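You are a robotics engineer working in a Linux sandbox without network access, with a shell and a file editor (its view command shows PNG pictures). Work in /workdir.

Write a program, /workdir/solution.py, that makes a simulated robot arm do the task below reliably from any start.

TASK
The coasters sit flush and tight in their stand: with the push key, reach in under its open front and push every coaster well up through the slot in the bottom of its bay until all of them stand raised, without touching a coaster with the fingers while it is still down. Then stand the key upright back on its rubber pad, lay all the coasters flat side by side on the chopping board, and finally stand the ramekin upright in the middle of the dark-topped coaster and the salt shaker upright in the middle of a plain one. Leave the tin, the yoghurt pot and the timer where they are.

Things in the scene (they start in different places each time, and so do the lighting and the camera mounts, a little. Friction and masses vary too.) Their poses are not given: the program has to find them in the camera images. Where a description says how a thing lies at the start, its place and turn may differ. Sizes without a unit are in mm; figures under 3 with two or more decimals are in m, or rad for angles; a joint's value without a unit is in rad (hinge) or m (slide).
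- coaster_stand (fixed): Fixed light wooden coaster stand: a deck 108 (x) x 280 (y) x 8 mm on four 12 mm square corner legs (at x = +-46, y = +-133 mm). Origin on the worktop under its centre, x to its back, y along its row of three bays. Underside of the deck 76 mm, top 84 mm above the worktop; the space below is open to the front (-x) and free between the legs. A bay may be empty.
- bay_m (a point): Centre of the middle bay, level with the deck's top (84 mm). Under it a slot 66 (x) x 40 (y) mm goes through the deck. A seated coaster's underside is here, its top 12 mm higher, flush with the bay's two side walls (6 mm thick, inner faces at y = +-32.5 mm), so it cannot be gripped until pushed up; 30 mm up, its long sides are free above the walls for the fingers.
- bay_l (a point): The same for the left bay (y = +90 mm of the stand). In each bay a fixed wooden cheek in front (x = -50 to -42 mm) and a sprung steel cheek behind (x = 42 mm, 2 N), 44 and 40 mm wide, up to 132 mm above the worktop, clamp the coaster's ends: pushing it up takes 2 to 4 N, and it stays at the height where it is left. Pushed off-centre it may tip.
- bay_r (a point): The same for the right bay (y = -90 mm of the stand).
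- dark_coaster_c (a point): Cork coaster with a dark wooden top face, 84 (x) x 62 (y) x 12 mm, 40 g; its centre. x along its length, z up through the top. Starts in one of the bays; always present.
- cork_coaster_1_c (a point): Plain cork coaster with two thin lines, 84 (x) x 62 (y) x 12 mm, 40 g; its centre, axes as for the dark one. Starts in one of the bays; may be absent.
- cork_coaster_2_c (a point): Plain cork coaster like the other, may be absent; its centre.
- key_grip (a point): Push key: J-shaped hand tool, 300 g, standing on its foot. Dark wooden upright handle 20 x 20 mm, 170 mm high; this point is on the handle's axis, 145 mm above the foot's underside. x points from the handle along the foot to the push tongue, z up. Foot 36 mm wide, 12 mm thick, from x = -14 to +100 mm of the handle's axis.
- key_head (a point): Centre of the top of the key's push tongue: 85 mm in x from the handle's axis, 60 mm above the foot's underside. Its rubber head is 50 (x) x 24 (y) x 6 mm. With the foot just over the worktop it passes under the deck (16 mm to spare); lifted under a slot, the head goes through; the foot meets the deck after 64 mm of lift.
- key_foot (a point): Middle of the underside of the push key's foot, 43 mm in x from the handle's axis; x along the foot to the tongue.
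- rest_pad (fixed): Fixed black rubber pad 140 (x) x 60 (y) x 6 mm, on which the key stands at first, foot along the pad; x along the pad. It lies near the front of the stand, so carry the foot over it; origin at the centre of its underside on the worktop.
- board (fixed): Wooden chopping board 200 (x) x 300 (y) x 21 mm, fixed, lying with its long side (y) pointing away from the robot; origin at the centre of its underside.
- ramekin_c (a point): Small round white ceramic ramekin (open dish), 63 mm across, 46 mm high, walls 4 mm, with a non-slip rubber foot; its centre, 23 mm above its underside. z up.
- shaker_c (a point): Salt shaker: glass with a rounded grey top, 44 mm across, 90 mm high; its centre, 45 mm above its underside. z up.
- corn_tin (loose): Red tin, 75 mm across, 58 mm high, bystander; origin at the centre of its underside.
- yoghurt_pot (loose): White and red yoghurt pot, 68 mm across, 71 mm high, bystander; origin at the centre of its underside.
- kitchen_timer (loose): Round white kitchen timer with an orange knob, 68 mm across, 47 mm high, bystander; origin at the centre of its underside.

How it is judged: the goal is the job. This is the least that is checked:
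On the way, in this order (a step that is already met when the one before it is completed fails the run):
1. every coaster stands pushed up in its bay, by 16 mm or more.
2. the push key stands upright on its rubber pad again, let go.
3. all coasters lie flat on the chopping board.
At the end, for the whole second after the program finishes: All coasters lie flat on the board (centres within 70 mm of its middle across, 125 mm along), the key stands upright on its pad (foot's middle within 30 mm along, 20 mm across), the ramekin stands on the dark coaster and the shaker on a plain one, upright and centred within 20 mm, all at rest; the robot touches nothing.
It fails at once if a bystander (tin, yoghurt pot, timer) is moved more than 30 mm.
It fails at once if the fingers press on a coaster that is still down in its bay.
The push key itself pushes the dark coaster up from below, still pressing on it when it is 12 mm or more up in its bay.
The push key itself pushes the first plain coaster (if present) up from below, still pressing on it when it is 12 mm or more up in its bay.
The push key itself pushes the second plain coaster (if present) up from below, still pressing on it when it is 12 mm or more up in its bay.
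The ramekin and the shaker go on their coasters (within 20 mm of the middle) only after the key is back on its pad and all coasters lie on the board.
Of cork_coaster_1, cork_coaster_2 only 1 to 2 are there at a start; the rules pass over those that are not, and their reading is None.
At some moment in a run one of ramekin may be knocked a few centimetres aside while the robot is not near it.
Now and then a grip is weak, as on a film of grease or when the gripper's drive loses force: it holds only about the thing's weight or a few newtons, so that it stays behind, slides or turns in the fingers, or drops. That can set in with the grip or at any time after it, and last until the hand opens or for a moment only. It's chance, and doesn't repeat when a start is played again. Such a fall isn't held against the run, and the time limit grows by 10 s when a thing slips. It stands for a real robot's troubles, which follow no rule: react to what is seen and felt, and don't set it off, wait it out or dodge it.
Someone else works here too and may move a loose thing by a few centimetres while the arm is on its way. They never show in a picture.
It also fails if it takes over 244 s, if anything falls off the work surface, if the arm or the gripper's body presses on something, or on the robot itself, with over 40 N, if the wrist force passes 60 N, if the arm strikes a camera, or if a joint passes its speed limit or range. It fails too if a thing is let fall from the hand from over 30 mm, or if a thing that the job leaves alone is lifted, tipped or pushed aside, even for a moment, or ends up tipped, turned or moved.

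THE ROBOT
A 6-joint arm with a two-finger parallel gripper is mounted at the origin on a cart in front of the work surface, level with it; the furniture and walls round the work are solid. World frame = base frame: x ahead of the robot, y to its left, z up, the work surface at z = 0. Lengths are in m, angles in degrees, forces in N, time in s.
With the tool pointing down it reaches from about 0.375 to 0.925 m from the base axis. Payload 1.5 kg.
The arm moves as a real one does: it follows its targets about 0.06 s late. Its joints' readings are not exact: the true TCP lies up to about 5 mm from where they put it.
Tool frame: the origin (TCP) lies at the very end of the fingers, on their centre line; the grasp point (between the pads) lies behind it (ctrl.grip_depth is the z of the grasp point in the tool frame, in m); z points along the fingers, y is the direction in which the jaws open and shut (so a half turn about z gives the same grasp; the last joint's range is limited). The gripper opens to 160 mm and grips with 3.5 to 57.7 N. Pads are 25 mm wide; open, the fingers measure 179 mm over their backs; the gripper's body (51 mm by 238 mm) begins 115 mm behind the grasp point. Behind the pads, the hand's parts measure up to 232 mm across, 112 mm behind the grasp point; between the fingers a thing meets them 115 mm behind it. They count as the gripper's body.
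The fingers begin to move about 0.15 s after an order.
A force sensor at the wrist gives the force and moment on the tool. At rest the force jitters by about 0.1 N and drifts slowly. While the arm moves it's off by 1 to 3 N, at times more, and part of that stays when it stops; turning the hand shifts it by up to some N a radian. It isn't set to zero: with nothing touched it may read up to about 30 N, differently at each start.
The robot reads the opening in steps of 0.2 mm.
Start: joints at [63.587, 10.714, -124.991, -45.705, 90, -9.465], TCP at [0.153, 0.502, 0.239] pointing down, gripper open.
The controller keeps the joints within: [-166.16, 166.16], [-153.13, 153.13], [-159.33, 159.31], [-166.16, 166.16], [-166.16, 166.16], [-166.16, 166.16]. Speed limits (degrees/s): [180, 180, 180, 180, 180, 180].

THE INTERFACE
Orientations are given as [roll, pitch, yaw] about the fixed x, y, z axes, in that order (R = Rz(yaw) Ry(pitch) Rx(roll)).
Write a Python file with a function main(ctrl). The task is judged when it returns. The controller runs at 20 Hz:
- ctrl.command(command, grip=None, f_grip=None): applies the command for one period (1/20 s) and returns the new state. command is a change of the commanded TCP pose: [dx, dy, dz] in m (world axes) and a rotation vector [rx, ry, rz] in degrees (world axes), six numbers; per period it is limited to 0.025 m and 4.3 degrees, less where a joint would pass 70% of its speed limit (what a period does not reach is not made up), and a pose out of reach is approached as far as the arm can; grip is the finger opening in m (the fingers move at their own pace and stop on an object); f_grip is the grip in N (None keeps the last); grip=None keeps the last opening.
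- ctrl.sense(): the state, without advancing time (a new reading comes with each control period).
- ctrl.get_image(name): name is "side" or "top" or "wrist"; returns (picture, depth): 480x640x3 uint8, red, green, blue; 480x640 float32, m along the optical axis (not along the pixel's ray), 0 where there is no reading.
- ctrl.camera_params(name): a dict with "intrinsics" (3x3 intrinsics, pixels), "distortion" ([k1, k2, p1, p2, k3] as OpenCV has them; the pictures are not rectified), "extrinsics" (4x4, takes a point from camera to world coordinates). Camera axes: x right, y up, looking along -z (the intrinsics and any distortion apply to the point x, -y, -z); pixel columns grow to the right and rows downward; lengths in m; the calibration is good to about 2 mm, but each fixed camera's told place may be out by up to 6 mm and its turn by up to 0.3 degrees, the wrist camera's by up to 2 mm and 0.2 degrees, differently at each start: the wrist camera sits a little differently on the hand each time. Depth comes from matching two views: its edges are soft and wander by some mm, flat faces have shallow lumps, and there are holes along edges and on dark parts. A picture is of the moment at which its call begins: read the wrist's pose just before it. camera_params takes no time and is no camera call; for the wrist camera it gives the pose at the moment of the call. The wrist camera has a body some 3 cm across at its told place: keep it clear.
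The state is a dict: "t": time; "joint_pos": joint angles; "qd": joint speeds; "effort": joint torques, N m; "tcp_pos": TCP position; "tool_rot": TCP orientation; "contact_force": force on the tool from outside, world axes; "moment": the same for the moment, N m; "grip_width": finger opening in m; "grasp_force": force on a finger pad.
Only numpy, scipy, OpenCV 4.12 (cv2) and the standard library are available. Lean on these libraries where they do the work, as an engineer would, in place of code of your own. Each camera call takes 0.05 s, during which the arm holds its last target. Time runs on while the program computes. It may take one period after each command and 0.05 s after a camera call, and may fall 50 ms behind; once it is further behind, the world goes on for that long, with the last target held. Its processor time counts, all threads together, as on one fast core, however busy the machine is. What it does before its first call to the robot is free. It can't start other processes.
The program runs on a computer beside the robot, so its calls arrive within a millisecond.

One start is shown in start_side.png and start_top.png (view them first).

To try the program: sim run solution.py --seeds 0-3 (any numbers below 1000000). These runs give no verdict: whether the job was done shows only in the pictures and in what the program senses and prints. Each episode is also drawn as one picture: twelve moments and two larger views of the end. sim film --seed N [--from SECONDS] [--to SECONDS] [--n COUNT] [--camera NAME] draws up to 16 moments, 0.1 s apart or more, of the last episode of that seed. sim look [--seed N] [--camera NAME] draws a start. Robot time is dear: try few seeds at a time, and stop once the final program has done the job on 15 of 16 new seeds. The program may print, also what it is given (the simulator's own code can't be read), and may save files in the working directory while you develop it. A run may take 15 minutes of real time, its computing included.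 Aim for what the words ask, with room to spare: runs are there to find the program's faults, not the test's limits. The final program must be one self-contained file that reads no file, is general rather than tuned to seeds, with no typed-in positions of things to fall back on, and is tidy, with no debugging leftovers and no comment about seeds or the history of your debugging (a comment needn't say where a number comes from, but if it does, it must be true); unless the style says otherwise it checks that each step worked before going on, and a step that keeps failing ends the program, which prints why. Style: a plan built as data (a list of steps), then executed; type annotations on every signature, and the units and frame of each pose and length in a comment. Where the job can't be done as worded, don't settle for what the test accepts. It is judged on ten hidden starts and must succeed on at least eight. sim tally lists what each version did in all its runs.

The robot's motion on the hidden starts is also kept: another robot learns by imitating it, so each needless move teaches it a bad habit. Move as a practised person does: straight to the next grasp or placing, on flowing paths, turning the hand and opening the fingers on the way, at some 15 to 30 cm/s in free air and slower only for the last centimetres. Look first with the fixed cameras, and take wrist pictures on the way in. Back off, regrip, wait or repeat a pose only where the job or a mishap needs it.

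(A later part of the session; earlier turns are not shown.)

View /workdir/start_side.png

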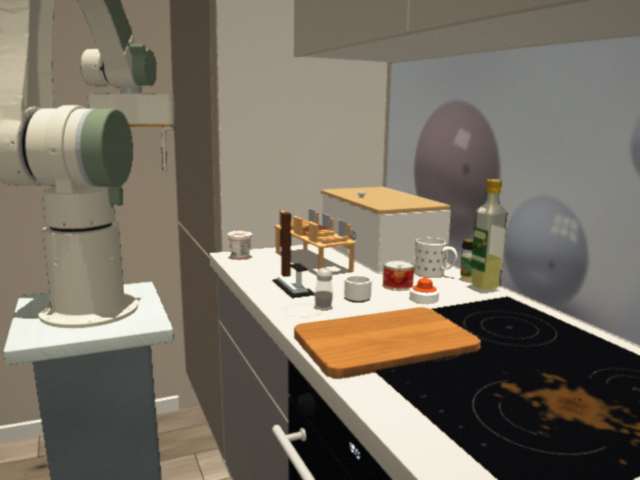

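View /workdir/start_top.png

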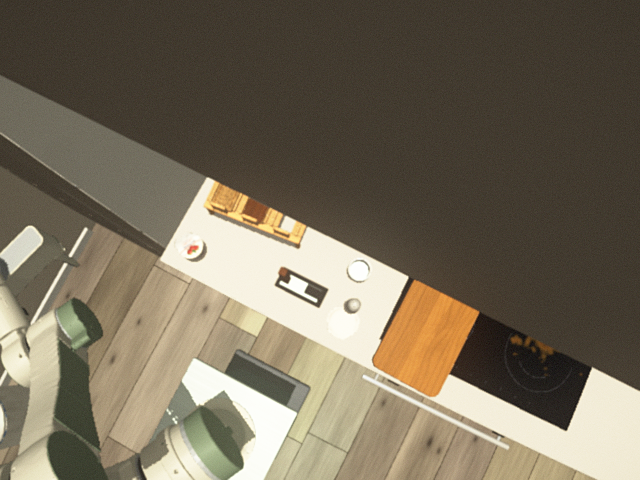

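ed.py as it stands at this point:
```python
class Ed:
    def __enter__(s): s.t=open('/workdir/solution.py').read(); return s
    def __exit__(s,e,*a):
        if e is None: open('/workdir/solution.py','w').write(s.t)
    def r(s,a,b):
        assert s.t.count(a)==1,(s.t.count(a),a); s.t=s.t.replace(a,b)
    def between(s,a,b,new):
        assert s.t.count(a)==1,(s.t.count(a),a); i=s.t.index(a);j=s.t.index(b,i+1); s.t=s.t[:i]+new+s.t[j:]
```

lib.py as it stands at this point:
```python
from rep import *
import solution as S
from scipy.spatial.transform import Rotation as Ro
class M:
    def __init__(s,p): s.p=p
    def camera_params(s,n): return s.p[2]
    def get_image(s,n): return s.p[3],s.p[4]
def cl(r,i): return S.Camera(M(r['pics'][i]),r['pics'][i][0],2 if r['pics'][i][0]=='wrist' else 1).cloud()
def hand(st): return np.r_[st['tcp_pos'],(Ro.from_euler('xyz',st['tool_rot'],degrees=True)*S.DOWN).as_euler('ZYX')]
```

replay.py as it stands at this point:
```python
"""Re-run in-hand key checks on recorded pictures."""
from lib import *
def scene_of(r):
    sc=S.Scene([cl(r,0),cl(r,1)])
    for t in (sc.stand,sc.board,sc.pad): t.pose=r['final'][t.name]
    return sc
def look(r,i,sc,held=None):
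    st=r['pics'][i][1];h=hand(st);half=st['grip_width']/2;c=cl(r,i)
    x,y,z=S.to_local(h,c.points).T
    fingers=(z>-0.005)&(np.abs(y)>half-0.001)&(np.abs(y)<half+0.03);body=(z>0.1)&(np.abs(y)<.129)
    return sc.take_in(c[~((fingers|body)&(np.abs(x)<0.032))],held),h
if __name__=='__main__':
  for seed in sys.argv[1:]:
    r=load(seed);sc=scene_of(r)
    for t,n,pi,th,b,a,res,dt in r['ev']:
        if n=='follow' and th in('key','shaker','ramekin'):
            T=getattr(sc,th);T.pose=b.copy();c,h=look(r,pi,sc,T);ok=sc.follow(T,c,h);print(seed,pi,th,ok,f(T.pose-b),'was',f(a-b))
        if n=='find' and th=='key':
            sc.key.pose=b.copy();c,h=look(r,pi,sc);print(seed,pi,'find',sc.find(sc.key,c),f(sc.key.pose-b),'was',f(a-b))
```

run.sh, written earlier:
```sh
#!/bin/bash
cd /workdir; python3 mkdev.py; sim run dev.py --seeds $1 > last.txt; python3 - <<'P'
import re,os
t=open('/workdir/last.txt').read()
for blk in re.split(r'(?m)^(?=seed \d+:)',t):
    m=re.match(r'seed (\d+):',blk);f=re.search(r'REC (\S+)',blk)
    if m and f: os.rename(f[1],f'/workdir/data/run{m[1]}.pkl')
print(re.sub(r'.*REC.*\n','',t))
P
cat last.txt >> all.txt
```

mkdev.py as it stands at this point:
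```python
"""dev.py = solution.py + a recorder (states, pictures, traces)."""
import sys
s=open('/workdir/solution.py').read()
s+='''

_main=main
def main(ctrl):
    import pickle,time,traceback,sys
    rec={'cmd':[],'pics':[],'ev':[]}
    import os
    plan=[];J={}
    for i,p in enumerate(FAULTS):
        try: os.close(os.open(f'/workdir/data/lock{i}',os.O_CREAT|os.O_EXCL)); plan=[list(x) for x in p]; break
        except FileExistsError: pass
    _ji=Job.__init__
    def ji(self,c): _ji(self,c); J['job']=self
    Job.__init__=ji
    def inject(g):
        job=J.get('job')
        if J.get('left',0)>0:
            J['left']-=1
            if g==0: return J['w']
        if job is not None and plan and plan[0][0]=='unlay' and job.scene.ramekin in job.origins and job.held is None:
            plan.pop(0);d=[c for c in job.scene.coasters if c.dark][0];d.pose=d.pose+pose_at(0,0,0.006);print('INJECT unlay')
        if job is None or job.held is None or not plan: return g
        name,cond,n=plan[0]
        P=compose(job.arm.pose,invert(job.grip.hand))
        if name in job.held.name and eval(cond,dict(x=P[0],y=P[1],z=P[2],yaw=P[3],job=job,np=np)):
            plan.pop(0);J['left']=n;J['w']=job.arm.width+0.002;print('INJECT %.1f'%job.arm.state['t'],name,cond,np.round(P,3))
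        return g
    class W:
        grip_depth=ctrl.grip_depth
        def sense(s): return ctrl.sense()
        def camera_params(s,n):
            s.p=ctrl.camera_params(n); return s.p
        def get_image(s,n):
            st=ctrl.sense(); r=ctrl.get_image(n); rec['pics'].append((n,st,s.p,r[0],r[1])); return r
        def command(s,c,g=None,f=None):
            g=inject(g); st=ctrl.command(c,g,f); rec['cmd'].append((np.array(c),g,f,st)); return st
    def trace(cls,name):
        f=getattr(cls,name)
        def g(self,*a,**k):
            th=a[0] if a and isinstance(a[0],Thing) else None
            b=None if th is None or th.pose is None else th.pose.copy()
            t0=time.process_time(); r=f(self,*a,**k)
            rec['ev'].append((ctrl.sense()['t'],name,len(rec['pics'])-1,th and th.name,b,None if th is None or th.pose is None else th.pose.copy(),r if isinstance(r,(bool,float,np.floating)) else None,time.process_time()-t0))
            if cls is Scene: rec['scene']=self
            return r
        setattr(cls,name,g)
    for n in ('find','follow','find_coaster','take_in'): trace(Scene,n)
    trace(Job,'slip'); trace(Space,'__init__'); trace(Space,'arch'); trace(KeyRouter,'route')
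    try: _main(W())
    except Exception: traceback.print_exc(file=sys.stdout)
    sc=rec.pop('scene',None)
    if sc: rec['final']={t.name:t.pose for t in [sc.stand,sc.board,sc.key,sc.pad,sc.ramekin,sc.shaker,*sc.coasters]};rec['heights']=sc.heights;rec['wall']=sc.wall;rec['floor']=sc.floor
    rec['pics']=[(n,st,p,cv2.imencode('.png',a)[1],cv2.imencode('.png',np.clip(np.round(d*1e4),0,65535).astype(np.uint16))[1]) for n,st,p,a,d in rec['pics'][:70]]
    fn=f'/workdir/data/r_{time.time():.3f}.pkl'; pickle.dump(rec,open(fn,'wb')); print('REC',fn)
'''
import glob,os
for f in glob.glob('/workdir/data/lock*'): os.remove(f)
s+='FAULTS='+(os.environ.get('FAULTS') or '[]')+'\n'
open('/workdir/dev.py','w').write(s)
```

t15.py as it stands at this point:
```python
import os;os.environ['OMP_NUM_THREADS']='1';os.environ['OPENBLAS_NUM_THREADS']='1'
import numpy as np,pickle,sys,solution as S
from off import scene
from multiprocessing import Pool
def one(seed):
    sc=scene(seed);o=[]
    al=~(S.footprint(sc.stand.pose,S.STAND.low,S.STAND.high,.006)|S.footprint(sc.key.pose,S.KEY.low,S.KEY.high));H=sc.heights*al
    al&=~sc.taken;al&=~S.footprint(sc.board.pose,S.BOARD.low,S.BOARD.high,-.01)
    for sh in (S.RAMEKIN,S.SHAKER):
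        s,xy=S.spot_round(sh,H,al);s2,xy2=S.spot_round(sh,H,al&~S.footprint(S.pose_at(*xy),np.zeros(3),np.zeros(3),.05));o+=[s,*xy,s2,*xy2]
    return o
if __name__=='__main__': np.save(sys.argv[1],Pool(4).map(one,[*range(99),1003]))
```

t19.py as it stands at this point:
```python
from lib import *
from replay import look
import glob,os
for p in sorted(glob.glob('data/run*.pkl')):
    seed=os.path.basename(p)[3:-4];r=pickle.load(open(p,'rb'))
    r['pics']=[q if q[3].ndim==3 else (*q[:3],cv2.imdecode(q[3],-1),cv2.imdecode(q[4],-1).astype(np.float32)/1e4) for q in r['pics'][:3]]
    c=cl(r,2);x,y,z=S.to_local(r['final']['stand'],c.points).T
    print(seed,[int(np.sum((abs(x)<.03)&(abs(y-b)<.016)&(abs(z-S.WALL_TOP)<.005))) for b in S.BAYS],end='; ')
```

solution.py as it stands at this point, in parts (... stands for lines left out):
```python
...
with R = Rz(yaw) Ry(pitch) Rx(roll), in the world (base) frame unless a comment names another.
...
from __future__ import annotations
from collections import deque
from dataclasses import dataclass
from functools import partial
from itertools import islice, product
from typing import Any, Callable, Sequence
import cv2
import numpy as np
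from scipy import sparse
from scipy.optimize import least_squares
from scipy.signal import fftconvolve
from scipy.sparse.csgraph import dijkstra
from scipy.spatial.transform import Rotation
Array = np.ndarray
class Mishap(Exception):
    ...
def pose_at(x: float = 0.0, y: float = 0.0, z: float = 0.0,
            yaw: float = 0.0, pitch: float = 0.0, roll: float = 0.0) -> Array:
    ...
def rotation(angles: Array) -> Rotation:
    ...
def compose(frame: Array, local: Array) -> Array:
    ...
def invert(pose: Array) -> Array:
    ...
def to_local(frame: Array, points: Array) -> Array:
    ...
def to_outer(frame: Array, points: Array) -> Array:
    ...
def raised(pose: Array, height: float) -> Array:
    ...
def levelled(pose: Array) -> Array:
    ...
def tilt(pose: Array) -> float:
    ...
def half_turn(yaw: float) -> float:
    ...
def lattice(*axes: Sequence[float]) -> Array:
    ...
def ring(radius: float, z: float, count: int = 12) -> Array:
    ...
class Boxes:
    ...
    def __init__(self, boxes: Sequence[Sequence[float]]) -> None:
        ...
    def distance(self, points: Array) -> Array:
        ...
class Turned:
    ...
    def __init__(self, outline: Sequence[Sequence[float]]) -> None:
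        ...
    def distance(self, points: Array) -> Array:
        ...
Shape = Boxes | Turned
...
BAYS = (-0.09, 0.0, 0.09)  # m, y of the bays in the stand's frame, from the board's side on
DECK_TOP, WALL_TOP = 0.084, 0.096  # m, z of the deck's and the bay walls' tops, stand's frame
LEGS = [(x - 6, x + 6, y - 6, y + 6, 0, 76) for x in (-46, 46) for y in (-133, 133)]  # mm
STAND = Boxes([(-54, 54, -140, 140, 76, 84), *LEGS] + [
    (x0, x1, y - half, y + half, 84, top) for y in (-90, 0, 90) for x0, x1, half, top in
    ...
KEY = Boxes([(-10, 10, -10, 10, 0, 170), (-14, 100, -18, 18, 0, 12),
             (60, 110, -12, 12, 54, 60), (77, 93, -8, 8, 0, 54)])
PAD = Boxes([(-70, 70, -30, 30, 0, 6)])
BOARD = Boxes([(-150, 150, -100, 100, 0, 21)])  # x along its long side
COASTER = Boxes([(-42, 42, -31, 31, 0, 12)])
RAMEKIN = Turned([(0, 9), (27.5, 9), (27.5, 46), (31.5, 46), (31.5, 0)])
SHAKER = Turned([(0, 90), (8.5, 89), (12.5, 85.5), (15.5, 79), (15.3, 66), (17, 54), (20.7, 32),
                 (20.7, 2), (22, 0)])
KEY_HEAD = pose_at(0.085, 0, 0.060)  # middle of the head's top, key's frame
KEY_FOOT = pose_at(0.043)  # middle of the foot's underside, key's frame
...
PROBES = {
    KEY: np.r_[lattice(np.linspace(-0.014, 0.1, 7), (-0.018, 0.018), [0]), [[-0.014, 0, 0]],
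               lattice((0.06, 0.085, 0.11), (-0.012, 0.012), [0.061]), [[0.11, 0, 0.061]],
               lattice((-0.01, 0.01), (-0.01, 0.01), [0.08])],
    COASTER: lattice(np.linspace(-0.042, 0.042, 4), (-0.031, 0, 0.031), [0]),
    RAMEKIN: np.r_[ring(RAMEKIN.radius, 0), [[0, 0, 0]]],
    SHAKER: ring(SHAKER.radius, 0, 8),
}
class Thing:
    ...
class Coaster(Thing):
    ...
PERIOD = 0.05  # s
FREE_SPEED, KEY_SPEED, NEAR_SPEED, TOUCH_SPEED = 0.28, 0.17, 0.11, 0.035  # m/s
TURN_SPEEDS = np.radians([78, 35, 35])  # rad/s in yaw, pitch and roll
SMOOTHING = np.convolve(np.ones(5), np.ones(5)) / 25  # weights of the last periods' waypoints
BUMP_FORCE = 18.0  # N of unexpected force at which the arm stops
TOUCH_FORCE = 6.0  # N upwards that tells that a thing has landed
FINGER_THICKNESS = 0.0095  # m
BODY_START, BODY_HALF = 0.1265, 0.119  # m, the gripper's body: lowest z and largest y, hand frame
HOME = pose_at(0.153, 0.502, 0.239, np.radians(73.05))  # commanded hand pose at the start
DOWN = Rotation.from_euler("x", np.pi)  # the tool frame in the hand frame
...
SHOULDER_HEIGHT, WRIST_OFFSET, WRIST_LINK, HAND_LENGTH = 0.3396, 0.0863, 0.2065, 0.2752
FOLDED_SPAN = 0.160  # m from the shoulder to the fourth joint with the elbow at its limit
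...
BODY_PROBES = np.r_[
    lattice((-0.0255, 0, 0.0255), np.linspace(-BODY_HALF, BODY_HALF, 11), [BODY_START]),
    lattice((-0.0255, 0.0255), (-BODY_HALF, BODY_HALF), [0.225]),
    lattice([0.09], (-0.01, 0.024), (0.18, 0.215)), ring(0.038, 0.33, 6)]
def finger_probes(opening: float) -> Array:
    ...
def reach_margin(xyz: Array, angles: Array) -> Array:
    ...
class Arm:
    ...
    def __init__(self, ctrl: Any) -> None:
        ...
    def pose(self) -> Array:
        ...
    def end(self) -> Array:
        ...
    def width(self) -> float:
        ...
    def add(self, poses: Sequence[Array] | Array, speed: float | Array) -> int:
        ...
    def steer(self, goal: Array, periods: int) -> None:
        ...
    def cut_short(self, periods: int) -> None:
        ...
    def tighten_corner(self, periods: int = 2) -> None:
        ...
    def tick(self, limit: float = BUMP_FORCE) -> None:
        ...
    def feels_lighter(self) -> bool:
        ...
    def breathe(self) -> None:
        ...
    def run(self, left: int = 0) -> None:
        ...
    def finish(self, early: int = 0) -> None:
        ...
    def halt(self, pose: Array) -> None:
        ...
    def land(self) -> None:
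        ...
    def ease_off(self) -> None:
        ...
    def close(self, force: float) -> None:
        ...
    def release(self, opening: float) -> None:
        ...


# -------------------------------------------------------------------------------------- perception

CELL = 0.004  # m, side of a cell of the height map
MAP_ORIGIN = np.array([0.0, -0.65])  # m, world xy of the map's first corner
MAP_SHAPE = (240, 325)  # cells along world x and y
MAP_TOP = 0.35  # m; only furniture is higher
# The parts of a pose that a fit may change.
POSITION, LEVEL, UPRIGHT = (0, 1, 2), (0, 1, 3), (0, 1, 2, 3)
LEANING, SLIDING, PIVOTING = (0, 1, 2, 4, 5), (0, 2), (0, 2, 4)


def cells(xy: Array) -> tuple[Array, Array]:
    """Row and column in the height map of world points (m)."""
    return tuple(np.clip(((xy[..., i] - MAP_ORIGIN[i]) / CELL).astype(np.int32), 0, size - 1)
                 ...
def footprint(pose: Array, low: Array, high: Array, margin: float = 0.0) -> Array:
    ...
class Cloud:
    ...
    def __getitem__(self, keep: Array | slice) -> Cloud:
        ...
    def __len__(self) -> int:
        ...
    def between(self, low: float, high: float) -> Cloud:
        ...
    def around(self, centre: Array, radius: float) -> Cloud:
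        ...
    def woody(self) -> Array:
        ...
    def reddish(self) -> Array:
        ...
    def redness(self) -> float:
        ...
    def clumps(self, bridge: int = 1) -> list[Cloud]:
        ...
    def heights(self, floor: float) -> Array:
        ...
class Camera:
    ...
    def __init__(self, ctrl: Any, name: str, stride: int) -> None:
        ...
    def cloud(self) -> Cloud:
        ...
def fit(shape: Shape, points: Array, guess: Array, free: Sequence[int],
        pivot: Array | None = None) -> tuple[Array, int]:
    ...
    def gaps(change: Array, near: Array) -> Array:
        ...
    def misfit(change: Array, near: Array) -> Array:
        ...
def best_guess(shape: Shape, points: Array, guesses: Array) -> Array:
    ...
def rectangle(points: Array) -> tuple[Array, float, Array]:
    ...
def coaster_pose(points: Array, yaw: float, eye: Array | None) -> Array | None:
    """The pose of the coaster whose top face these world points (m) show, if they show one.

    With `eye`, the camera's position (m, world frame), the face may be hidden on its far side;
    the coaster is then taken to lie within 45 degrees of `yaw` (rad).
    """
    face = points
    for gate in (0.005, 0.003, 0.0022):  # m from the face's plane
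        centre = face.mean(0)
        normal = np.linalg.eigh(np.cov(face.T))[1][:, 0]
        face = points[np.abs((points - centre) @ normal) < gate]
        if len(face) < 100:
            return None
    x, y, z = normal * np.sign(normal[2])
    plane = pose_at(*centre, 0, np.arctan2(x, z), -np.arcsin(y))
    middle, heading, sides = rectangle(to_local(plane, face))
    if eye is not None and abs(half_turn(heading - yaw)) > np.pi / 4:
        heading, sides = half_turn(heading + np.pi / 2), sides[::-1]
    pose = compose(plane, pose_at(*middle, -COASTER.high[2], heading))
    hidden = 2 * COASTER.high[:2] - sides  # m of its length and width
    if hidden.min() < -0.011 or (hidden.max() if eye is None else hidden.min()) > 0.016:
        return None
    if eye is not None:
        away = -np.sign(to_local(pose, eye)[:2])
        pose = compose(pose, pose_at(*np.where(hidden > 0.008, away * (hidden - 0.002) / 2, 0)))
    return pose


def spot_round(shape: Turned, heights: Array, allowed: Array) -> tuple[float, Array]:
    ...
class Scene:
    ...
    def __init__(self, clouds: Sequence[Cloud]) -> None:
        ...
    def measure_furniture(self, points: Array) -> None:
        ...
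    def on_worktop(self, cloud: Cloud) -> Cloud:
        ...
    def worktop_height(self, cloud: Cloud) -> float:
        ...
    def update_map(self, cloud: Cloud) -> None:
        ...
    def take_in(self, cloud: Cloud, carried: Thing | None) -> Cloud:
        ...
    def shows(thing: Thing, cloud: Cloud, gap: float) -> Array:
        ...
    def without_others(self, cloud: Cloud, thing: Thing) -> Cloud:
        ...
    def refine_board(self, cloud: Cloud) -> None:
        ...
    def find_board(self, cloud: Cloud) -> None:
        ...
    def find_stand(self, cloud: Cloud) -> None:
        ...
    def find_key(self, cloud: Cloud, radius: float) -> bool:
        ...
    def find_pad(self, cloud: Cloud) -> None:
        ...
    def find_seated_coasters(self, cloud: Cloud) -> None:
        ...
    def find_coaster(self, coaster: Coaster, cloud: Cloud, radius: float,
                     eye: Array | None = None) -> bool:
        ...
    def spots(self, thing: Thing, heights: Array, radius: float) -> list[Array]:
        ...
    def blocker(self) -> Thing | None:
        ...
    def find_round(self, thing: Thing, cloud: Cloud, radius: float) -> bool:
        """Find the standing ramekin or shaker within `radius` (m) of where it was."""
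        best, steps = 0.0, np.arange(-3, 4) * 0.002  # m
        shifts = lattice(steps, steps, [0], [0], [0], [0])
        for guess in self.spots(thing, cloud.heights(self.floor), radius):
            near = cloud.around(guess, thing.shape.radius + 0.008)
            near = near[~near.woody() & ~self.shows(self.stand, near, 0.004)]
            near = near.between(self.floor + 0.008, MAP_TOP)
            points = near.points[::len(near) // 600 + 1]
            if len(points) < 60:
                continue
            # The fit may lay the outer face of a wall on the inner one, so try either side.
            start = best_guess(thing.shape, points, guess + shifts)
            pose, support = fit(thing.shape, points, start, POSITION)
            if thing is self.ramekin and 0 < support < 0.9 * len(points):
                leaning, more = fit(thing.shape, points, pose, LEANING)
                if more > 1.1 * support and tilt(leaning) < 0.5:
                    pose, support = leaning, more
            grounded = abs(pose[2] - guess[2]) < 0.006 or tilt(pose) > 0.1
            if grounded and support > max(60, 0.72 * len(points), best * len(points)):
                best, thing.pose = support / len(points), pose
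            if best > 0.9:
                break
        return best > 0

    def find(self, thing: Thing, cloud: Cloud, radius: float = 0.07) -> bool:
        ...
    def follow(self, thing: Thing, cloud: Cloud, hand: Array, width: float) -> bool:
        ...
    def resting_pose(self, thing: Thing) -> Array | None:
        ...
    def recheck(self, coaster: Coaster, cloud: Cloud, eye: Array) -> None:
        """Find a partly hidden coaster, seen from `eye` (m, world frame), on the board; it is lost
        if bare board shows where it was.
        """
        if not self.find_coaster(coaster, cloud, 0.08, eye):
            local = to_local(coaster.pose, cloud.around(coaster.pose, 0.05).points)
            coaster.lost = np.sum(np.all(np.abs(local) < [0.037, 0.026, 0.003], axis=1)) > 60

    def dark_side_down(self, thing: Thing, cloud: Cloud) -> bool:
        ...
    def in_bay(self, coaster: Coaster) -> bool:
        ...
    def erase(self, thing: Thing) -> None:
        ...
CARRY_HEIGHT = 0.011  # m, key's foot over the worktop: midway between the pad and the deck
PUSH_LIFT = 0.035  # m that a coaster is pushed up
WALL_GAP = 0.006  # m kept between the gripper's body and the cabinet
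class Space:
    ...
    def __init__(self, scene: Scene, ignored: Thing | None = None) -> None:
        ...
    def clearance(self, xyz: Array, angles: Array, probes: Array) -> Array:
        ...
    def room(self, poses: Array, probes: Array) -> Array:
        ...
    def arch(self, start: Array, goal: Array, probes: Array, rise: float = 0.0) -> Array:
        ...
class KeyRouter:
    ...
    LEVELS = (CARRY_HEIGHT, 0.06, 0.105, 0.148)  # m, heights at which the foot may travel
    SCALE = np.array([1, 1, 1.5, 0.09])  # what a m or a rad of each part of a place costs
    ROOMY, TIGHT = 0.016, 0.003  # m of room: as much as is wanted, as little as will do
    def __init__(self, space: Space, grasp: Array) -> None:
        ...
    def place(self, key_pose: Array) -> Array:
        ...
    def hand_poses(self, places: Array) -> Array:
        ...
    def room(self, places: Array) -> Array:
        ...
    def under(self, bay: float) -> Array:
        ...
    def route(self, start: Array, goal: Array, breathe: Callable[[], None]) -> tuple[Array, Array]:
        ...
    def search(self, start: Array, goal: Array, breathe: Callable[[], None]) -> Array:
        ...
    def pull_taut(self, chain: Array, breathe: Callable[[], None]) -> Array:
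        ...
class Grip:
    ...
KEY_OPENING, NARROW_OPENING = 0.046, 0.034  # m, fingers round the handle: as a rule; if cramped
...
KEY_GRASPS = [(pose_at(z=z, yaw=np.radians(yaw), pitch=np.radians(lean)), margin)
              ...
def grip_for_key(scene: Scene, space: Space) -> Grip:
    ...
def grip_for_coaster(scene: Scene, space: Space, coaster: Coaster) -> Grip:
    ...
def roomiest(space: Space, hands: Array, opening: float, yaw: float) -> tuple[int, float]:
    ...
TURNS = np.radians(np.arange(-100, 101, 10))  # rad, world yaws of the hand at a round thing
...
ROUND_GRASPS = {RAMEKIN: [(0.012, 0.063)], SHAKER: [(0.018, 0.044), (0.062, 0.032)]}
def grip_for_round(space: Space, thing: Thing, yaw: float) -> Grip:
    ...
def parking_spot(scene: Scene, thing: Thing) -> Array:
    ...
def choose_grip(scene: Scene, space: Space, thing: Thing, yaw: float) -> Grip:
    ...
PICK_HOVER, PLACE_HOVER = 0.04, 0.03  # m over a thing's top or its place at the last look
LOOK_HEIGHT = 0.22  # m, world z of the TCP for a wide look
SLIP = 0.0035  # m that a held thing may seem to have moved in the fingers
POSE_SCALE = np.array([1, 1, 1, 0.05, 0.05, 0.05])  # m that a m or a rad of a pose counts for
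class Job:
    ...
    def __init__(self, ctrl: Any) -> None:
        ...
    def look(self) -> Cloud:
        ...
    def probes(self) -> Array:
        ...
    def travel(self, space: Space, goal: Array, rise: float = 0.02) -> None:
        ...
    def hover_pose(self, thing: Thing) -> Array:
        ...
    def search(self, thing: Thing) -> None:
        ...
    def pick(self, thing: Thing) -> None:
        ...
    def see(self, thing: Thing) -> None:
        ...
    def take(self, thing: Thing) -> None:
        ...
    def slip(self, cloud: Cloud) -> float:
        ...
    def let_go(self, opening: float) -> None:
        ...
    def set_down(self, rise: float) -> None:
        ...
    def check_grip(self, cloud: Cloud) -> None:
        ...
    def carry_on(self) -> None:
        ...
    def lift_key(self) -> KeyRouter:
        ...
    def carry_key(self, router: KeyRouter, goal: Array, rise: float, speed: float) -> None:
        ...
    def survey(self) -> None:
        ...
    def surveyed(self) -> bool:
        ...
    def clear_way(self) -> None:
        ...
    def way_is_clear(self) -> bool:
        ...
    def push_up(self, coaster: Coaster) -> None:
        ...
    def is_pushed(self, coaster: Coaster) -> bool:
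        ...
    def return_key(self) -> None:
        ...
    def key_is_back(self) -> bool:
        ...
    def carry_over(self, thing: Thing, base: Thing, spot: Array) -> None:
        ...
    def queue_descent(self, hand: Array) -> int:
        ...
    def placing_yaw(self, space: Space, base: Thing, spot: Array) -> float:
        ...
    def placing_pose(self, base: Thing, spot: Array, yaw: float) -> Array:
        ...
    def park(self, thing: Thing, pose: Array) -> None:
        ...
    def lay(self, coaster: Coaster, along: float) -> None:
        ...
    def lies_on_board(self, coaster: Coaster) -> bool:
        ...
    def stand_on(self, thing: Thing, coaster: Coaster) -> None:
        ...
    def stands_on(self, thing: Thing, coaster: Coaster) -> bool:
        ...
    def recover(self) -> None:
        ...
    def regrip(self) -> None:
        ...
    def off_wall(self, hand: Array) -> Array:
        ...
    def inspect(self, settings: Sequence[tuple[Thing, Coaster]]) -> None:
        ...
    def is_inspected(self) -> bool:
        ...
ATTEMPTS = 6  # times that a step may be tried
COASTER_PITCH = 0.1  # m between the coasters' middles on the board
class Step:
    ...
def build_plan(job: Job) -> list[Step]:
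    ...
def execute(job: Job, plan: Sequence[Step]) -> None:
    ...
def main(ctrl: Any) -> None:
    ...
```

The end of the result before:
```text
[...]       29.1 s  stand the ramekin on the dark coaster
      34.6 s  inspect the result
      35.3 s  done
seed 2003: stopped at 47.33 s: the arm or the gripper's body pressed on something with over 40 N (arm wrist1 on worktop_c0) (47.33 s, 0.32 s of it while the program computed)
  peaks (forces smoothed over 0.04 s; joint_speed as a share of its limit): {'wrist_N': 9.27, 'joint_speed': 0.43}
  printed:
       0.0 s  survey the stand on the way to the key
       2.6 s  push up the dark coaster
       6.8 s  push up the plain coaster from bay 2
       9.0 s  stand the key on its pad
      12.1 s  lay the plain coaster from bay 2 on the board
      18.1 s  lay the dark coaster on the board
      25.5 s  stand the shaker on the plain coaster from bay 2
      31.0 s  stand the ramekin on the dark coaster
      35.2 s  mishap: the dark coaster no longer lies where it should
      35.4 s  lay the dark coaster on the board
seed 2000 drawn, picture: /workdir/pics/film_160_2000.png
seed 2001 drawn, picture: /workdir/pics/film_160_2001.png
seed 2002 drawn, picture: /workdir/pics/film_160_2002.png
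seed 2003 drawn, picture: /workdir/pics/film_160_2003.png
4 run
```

```bash
cd /workdir && sim film --seed 2003 --from 32 --to 47.3 --n 16 --camera side | tail -1; python3 - <<'E'
s=open('/workdir/mkdev.py').read()
s=s.replace("""        job=J.get('job')
""","""        job=J.get('job')
        if ctrl.sense()['t']>UNTIL: raise RuntimeError('until')
""").replace("s+='FAULTS='","s+='UNTIL='+(os.environ.get('UNTIL') or '999')+'\\n'\ns+='FAULTS='")
open('/workdir/mkdev.py','w').write(s)
E
UNTIL=46.8 ./run.sh 2003 | grep -v "File\|\^\^" ; python3 rep.py 2003 31 47 | cut -c1-150
```

View /workdir/m2.png

View /workdir/pics/film_160_2003.png

```text
picture: /workdir/pics/part_0_2003.png
seed 2003: stopped at 42.47 s: the arm or the gripper's body pressed on something with over 40 N (gripper body/arm wrist3 on shaker_c1) (42.47 s, 0.23 s of it while the program computed)
  peaks (forces smoothed over 0.04 s; joint_speed as a share of its limit): {'wrist_N': 40.52, 'joint_speed': 0.71}
  printed:
       0.0 s  survey the stand on the way to the key
       2.5 s  push up the dark coaster
       6.7 s  push up the plain coaster from bay 2
       8.9 s  stand the key on its pad
      12.1 s  lay the plain coaster from bay 2 on the board
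      17.9 s  lay the dark coaster on the board
      25.2 s  stand the shaker on the plain coaster from bay 2
      30.7 s  stand the ramekin on the dark coaster
      34.9 s  mishap: the dark coaster no longer lies where it should
      35.1 s  lay the dark coaster on the board
      40.9 s  mishap: the hand met a force of 21 N
      41.2 s  lay the dark coaster on the board
      42.3 s  mishap: the hand met a force of 29 N
seed 2003 drawn, picture: /workdir/pics/film_161_2003.png
1 run

Traceback (most recent call last):
  File "/workdir/rep.py", line 31, in <module>
    r=load(sys.argv[1]);a=[float(x) for x in sys.argv[2:4]] or [0,999]
  File "/workdir/rep.py", line 4, in load
    r=pickle.load(open(f'data/run{seed}.pkl','rb'))
                  ~~~~^^^^^^^^^^^^^^^^^^^^^^^^^^^^
FileNotFoundError: [Errno 2] No such file or directory: 'data/run2003.pkl'
```

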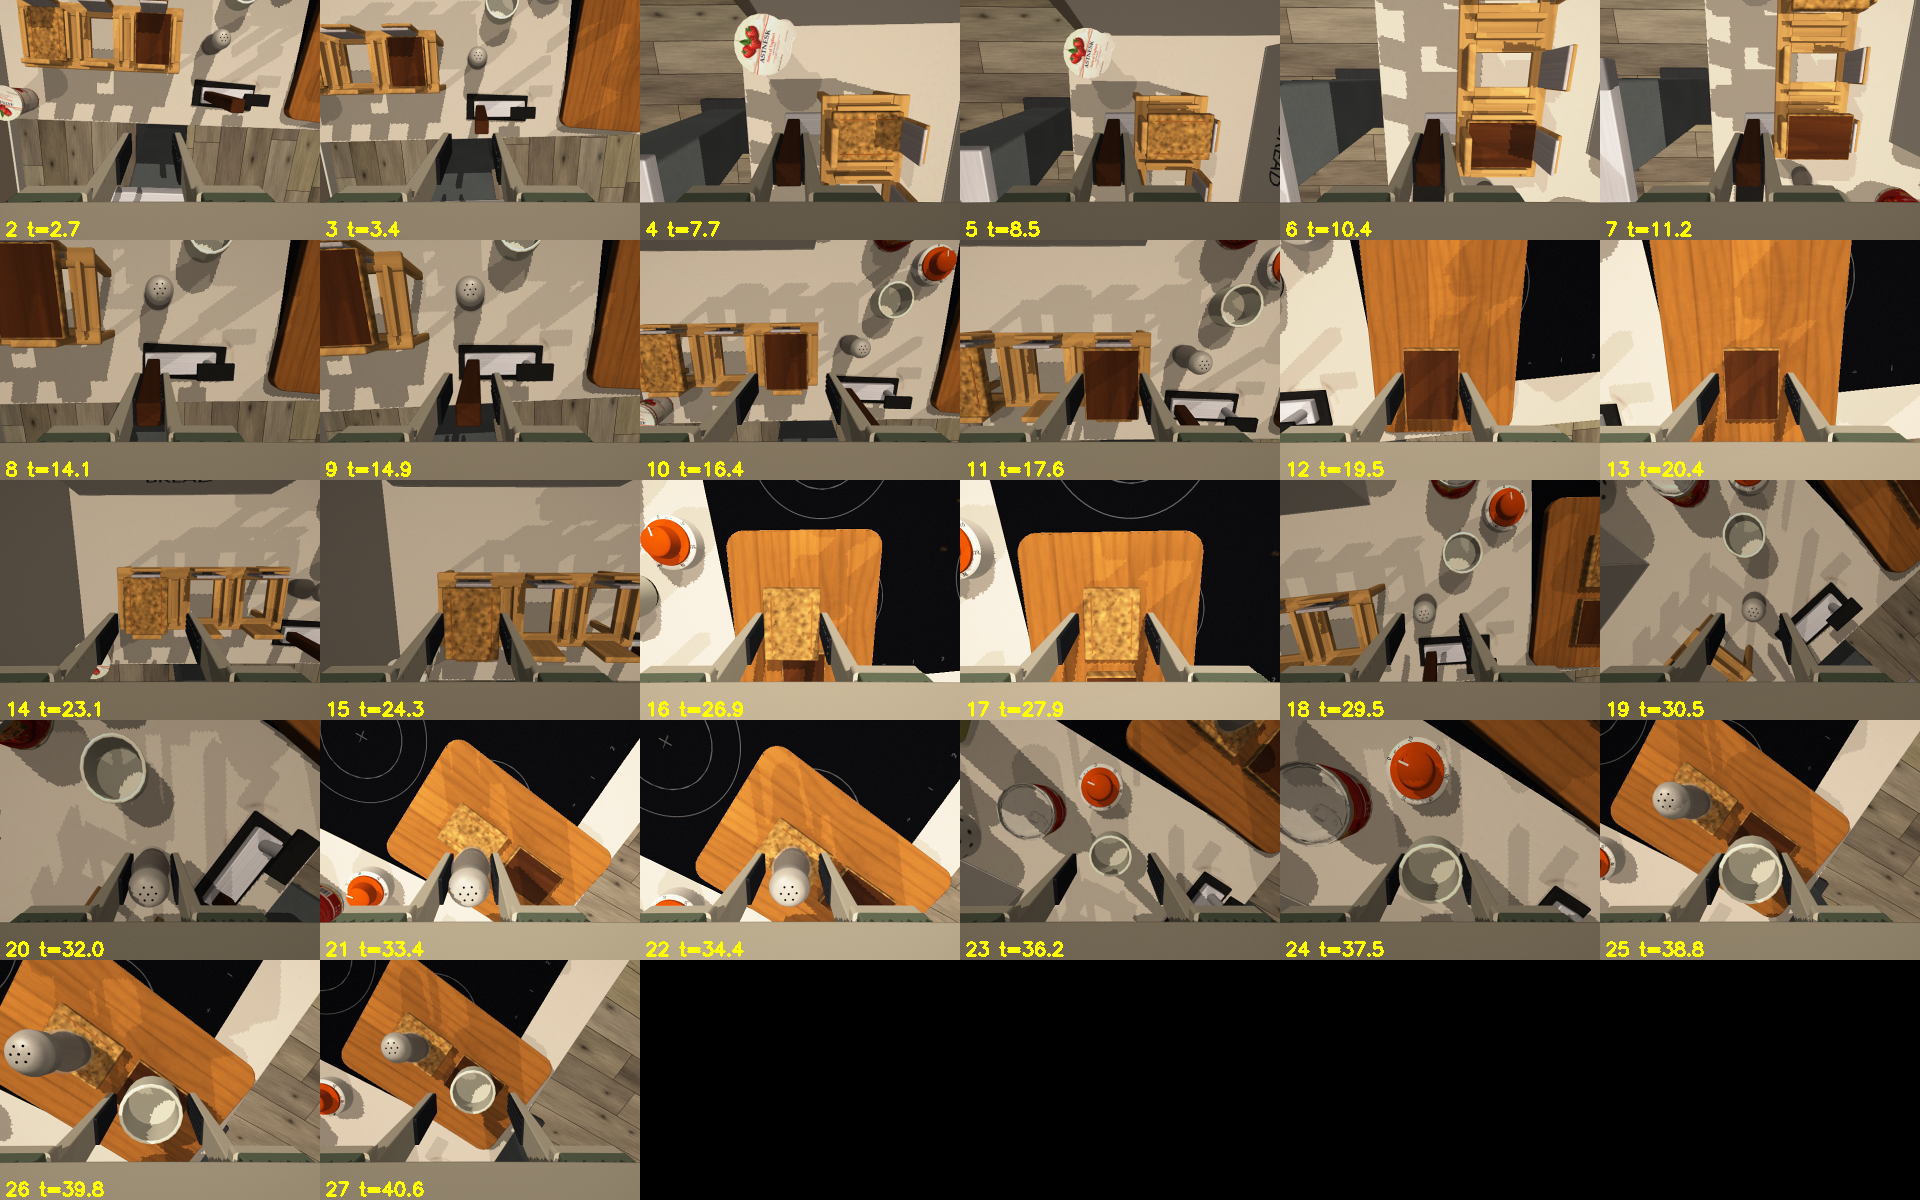

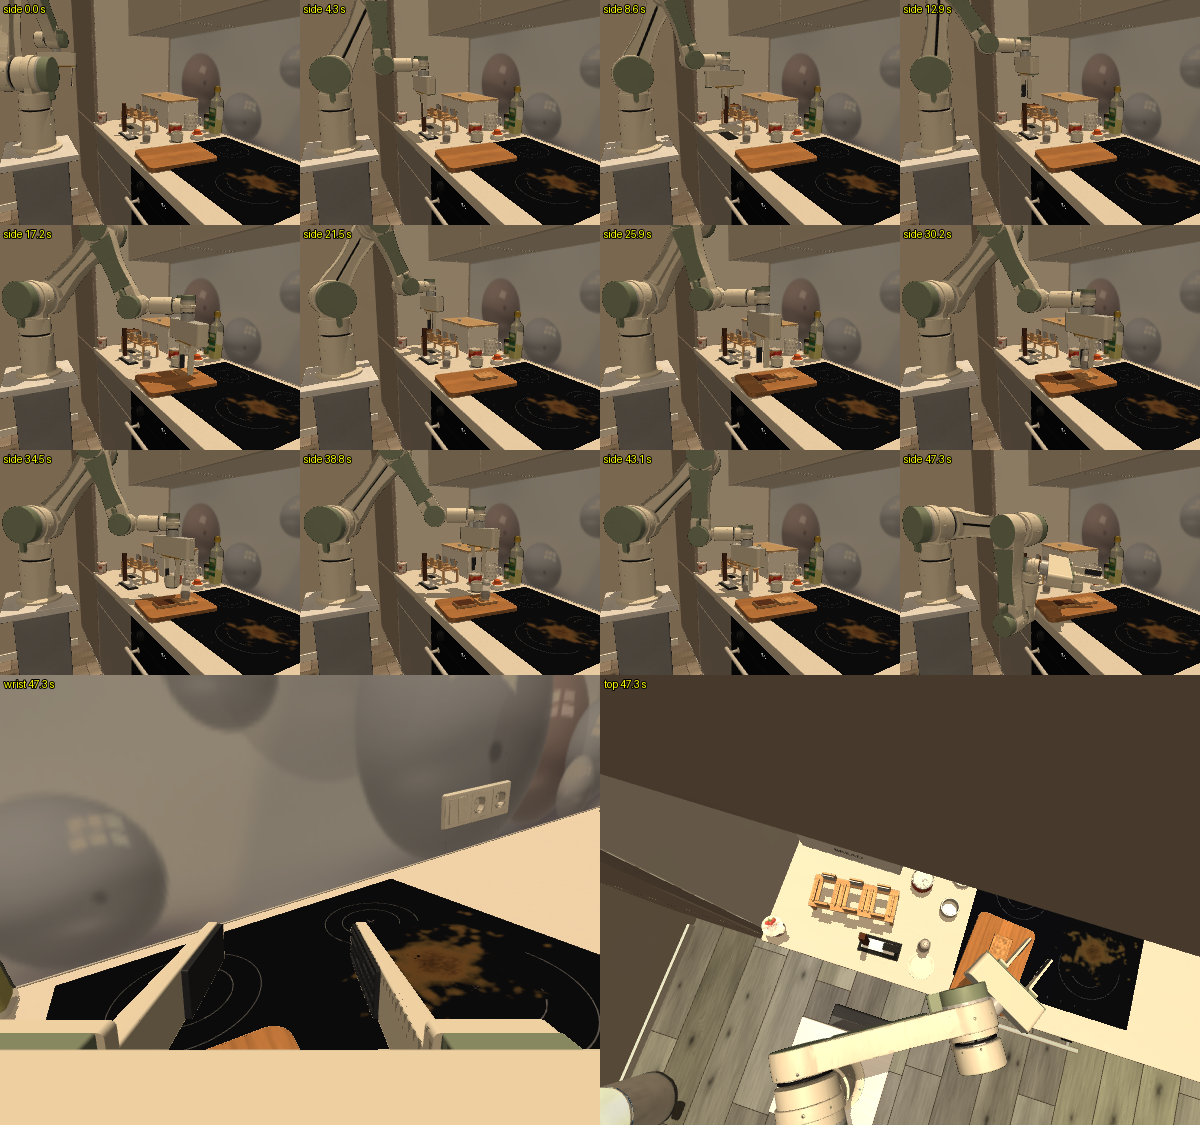

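```bash
cd /workdir && UNTIL=35.6 ./run.sh 2003 | grep -v "File\|\^\^" | tail -12; python3 rep.py 2003 28 36 | cut -c1-150
```

View /workdir/m2.png

```text
        self.park(thing, self.origins[thing])
        self.carry_over(thing, Thing("worktop", BOARD, pose), pose_at())
        self.carry_on()
        arm.tick()
        self.state = self.ctrl.command(np.r_[target[:3] - self.target[:3], turn],
                                       self.opening, self.grip_force)
        g=inject(g); st=ctrl.command(c,g,f); rec['cmd'].append((np.array(c),g,f,st)); return st
        if ctrl.sense()['t']>UNTIL: raise RuntimeError('until')
    RuntimeError: until
seed 2003 drawn, picture: /workdir/pics/film_162_2003.png
1 run

 28.57 follow  pic20  shaker                   [ 482.9 -145.7   10.7    0.2    0.2    0.2] d [-0.2 -0.   0.5 -0.   0.  -0. ] True 13ms
 28.57 slip    pic20  None                     None d None 0.5 13ms
 29.67 follow  pic21  shaker                   [ 545.9 -365.9   69.8    0.1   -0.    -0. ] d [ 0.1  0.   0.4 -0.   0.  -0. ] True 16ms
 29.67 slip    pic21  None                     None d None 0.4 17ms
 29.67 find_coaster pic21  plain coaster from bay 2 [ 550.2 -381.3   18.6   -6.    -0.1    0.3] d [0. 0. 0. 0. 0. 0.] False 11ms
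 30.67 find    pic22  shaker                   [ 550.5 -381.2   29.8    0.     0.     0. ] d [ 0.3 -0.6 -0.5 -0.1 -0.  -0. ] True 56ms
 32.32 find    pic23  ramekin                  [ 631.7 -190.5   -2.2    0.     0.     0. ] d [ 1.7  1.5 -0.7  0.   0.   0. ] True 20ms
 33.67 follow  pic24  ramekin                  [ 628.7 -190.4   10.4    0.2    0.1    0.1] d [-0.5 -0.1 -0.2  0.   0.   0. ] True 30ms
 33.67 slip    pic24  None                     None d None 0.6 31ms
 34.87 follow  pic25  ramekin                  [ 458.  -366.2   79.7   -0.1   -0.2   -0.3] d [-0.5 -0.1 -0.1 -0.   0.   0. ] True 23ms
 34.87 slip    pic25  None                     None d None 0.6 23ms
 34.87 find_coaster pic25  dark coaster             [ 495.1 -374.1   76.9   82.3  -89.5  -90. ] d [ 43.2  -4.1  57.5  88.7 -89.5 -90.3] True 7ms
 35.17 follow  pic26  ramekin                  [ 453.1 -368.1   66.2    0.1   -0.     0. ] d [-0.5 -0.1 -0.2  0.   0.   0. ] True 13ms
 35.17 slip    pic26  None                     None d None 0.5 13ms
 35.62 follow  pic27  ramekin                  [ 454.  -366.2   78.6   -0.1    0.1    0.1] d [-0.4 -0.1 -0.1  0.   0.   0. ] True 13ms
 35.62 slip    pic27  None                     None d None 0.4 13ms
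```

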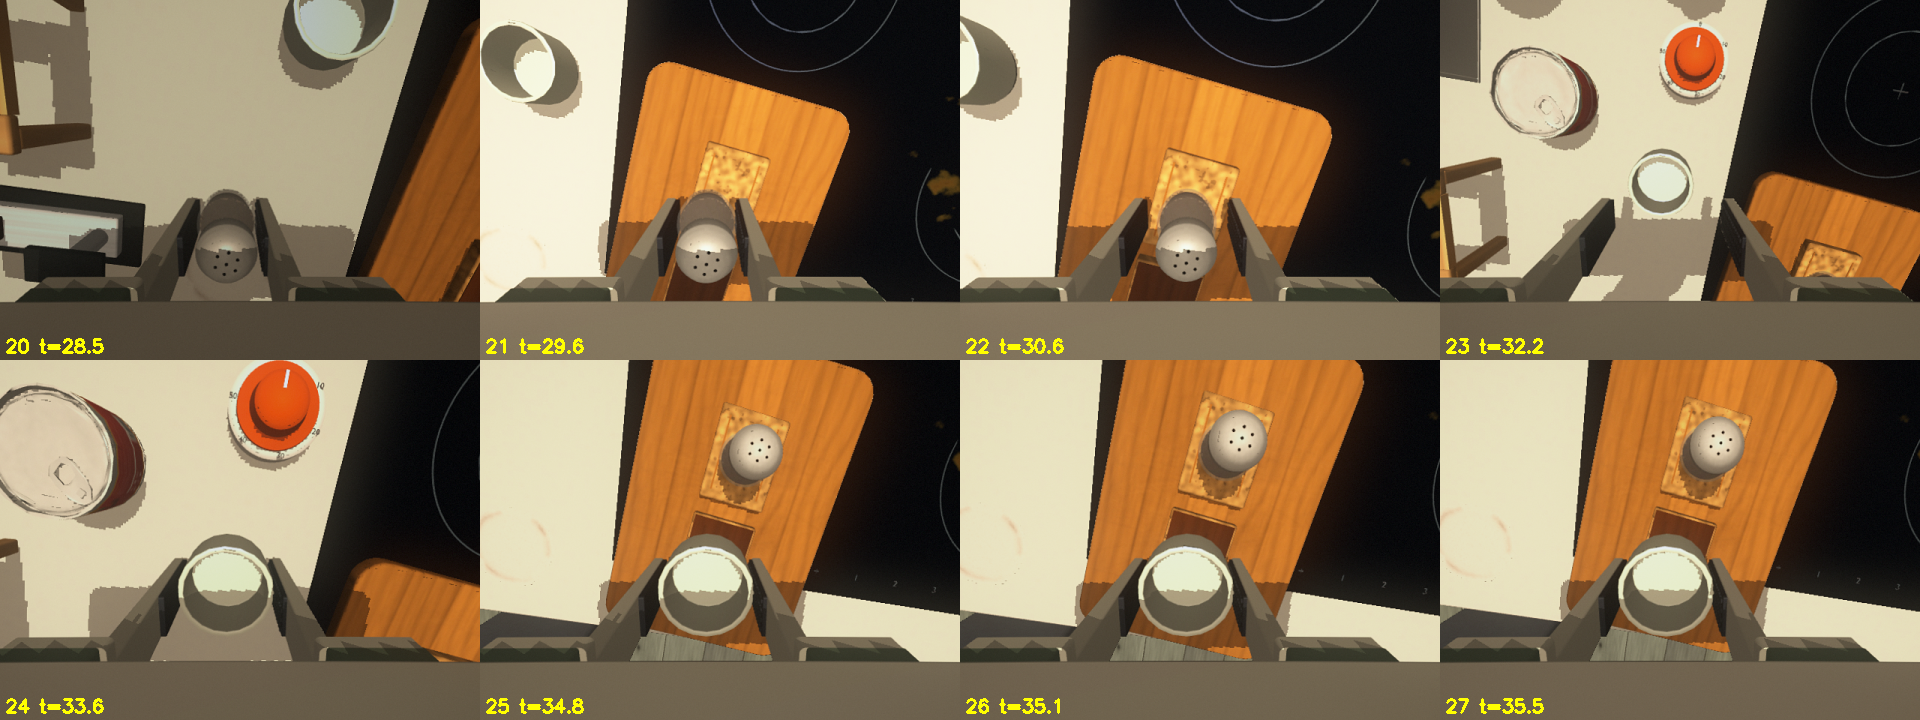

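```bash
cd /workdir && python3 - <<'E'
import sys;sys.path.insert(0,'/workdir')
from ed import Ed
with Ed() as e:
    e.r('''    x, y, z = normal * np.sign(normal[2])
''','''    x, y, z = normal * np.sign(normal[2])
    if z < np.cos(STEEPEST):
        return None
''')
    e.r('''MAP_TOP = 0.35  # m; only furniture is higher
''','''MAP_TOP = 0.35  # m; only furniture is higher
STEEPEST = 0.5  # rad that a loose thing may lean and still be taken
''')
    e.r("tilt(leaning) < 0.5:","tilt(leaning) < STEEPEST:")
    e.r('''        if not self.find_coaster(coaster, cloud, 0.08, eye):
''','''        top = coaster.pose[2] + COASTER.high[2]  # m, world z
        if not self.find_coaster(coaster, cloud.between(top - 0.004, top + 0.004), 0.08, eye):
''')
E
cat > t20.py <<'E'
import os;os.environ['OMP_NUM_THREADS']='1';os.environ['OPENBLAS_NUM_THREADS']='1'
from lib import *
from replay import scene_of
from multiprocessing import Pool
import glob
def one(seed):
    r=load(seed);sc=scene_of(r);o=[];last={}
    used={(e[2],e[3]) for e in r['ev'] if e[1] in('find','follow')}
    for t,n,pi,th,b,a,res,dt in r['ev']:
        if n!='find_coaster' or pi>=len(r['pics']): continue
        if (pi,th) in used: last[th]=a;continue
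        st=r['pics'][pi][1];h=hand(st);half=st['grip_width']/2;c=cl(r,pi);x,y,z=S.to_local(h,c.points).T
        c=sc.take_in(c[~((((z>-0.006)&(np.abs(y)>half-0.0035)&(np.abs(y)<half+0.03))|((z>0.1)&(np.abs(y)<.129)))&(np.abs(x)<0.032))],None)
        sc.coasters=[S.Coaster(k,S.COASTER,v.copy()) for k,v in last.items()];T=[k for k in sc.coasters if k.name==th][0];T.pose=b.copy()
        sc.recheck(T,c,r['pics'][pi][2]['extrinsics'][:3,3]);d=f(T.pose-b)
        o.append((seed,pi,th[:5],T.lost,bool(np.any(d)),d,sc.coasters and S.tilt(T.pose)))
    return o
if __name__=='__main__':
    seeds=[os.path.basename(p)[3:-4] for p in glob.glob('data/run*.pkl')]
    res=[x for o in Pool(4).map(one,seeds) for x in o];print(len(res),'found',sum(x[4] for x in res))
    for x in res:
        if x[3] or np.abs(x[5][:3]).max()>3 or np.abs(x[5][3:]).max()>1.5: print(x)
E
python3 t20.py
```

```text
66 found 60
('30', 22, 'plain', False, True, array([ 0.7,  1. , -0.2, -1.9,  0.6, -0. ]), 0.00895144738309749)
('57', 30, 'dark ', False, True, array([-0.1,  1.5,  0. , -2.2,  0.7,  0.1]), 0.013585894624979531)
('66', 31, 'plain', False, True, array([-0.4,  0.3,  0.1,  2.2,  0.2, -0. ]), 0.005509839641582796)
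('12', 30, 'plain', False, True, array([ 0.1,  1. ,  0.1, -1.5,  0.3, -0.1]), 0.007245495373356517)
('12', 38, 'dark ', False, True, array([-1.1,  2.3,  1.7, -1.2,  3.3, -0.3]), 0.05629631011242244)
('36', 27, 'dark ', False, True, array([ 0.6,  0.2, -0. ,  1.9,  0.6, -0.1]), 0.006861743556456387)
('2003', 25, 'dark ', False, True, array([-0.5,  0.9,  0.8, -0.4,  1.9, -0.2]), 0.03368122717897153)
('11', 35, 'dark ', False, True, array([ 1.9, -1.8,  1. ,  3.6,  1.8,  0.3]), 0.03151520765026587)
('64', 29, 'dark ', False, True, array([-1. ,  1.1,  0.6, -0.4,  1.5, -0.4]), 0.027074153774480875)
('0', 37, 'dark ', False, True, array([  32.8, -109.2,   -3.8,   -1. ,   -0.2,   15.6]), 0.284214032639141)
('1003', 21, 'plain', False, True, array([ 0.7,  0.4, -0.5,  1.6, -0. ,  0. ]), 0.006282695536576404)
('1003', 26, 'dark ', False, True, array([ 0.3,  0.9,  0.7, -1.3,  2.3,  0.1]), 0.03918163662475714)
('98', 33, 'dark ', False, True, array([ 1.1,  1.7,  0.4, -2.5,  1.1,  0.2]), 0.019687296281101246)
('6', 25, 'plain', False, True, array([ 0.4,  0.2, -0.3,  1.9,  0.2, -0.2]), 0.003431328011207992)
('9', 30, 'plain', False, True, array([-0.1, -0.8,  0.1,  1.5,  0.3,  0.2]), 0.0062732362343411695)
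('46', 25, 'dark ', False, True, array([-1.4, -4.4,  0.2, -0.5, -0. ,  0.4]), 0.013154288212366036)
```

```bash
cd /workdir && python3 - <<'E'
import sys;sys.path.insert(0,'/workdir')
from ed import Ed
with Ed() as e:
    e.r('''    the coaster is then taken to lie within 45 degrees of `yaw` (rad).
''','''    the coaster is then taken to lie flat and within 45 degrees of `yaw` (rad).
''')
    e.r('''        normal = np.linalg.eigh(np.cov(face.T))[1][:, 0]
''','''        normal = np.linalg.eigh(np.cov(face.T))[1][:, 0] if eye is None else np.array([0, 0, 1.0])
''')
E
python3 t20.py; cp solution.py v13.py; sim run solution.py --seeds 2003,3000-3002
```

```text
66 found 60
('30', 22, 'plain', False, True, array([ 0.8,  0.9, -0.4, -1.9,  0.2, -0.3]), 0.0)
('57', 30, 'dark ', False, True, array([-0. ,  1.4, -0.4, -2.2,  0. , -0.3]), 0.0)
('66', 31, 'plain', False, True, array([-0.4,  0.3,  0. ,  2.2,  0.1, -0.3]), 0.0)
('36', 27, 'dark ', False, True, array([ 0.6,  0.2, -0.2,  1.9,  0.3, -0.3]), 0.0)
('11', 35, 'dark ', False, True, array([ 2.1, -1.6,  0. ,  3.5,  0. ,  0. ]), 0.0)
('1', 30, 'dark ', False, True, array([ 1.2,  1. , -0.3,  2.2, -0. , -0.3]), 0.0)
('0', 37, 'dark ', False, True, array([  33. , -112.2,    0.3,   -0.9,   -0.1,   -0.7]), 0.0)
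('1003', 21, 'plain', False, True, array([ 0.7,  0.3, -0.5,  1.6,  0.1, -0.3]), 0.0)
('98', 33, 'dark ', False, True, array([ 1.2,  1.6, -0.2, -2.5,  0.1, -0.3]), 0.0)
('9', 30, 'plain', False, True, array([-0.1, -0.9,  0. ,  1.5,  0.1, -0.1]), 0.0)
('46', 25, 'dark ', False, True, array([-1.2, -4.5,  0. , -0.5,  0.3, -0.3]), 0.0)
seed 2003: ran (38.08 s, 0.17 s of it while the program computed)
  peaks (forces smoothed over 0.04 s; joint_speed as a share of its limit): {'wrist_N': 7.86, 'joint_speed': 0.42}
  printed:
       0.0 s  survey the stand on the way to the key
       2.5 s  push up the dark coaster
       6.6 s  push up the plain coaster from bay 2
       8.9 s  stand the key on its pad
      12.0 s  lay the plain coaster from bay 2 on the board
      17.9 s  lay the dark coaster on the board
      25.2 s  stand the shaker on the plain coaster from bay 2
      30.8 s  stand the ramekin on the dark coaster
      36.0 s  inspect the result
      36.7 s  done
seed 3000: ran (50.54 s, 0.29 s of it while the program computed)
  peaks (forces smoothed over 0.04 s; joint_speed as a share of its limit): {'wrist_N': 6.75, 'joint_speed': 0.44}; upsets: ['ramekin was moved 17 mm at 20.2 s']
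  printed:
       0.0 s  survey the stand on the way to the key
       2.8 s  push up the plain coaster from bay 3
       8.5 s  push up the plain coaster from bay 2
      10.7 s  push up the dark coaster
      13.0 s  stand the key on its pad
      16.9 s  lay the dark coaster on the board
      22.7 s  lay the plain coaster from bay 2 on the board
      30.1 s  lay the plain coaster from bay 3 on the board
      38.5 s  stand the shaker on the plain coaster from bay 2
      43.3 s  stand the ramekin on the dark coaster
      48.4 s  inspect the result
      49.2 s  done
seed 3001: ran (48.68 s, 0.28 s of it while the program computed)
  peaks (forces smoothed over 0.04 s; joint_speed as a share of its limit): {'wrist_N': 7.47, 'joint_speed': 0.43}; upsets: ['ramekin knocked at 40.9 s']
  printed:
       0.0 s  survey the stand on the way to the key
       2.7 s  push up the plain coaster from bay 3
       7.5 s  push up the plain coaster from bay 2
       9.8 s  push up the dark coaster
      12.0 s  stand the key on its pad
      15.5 s  lay the dark coaster on the board
      20.7 s  lay the plain coaster from bay 2 on the board
      27.2 s  lay the plain coaster from bay 3 on the board
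      34.4 s  stand the shaker on the plain coaster from bay 2
      40.8 s  stand the ramekin on the dark coaster
      46.6 s  inspect the result
      47.3 s  done
seed 3002: ran (35.68 s, 0.18 s of it while the program computed)
  peaks (forces smoothed over 0.04 s; joint_speed as a share of its limit): {'wrist_N': 7.03, 'joint_speed': 0.51}
  printed:
       0.0 s  survey the stand on the way to the key
       2.4 s  push up the plain coaster from bay 2
       6.6 s  push up the dark coaster
       8.9 s  stand the key on its pad
      12.0 s  lay the dark coaster on the board
      17.2 s  lay the plain coaster from bay 2 on the board
      23.4 s  stand the shaker on the plain coaster from bay 2
      28.3 s  stand the ramekin on the dark coaster
      33.6 s  inspect the result
      34.3 s  done
seed 2003 drawn, picture: /workdir/pics/film_166_2003.png
seed 3000 drawn, picture: /workdir/pics/film_166_3000.png
seed 3001 drawn, picture: /workdir/pics/film_166_3001.png
seed 3002 drawn, picture: /workdir/pics/film_166_3002.png
4 run
```

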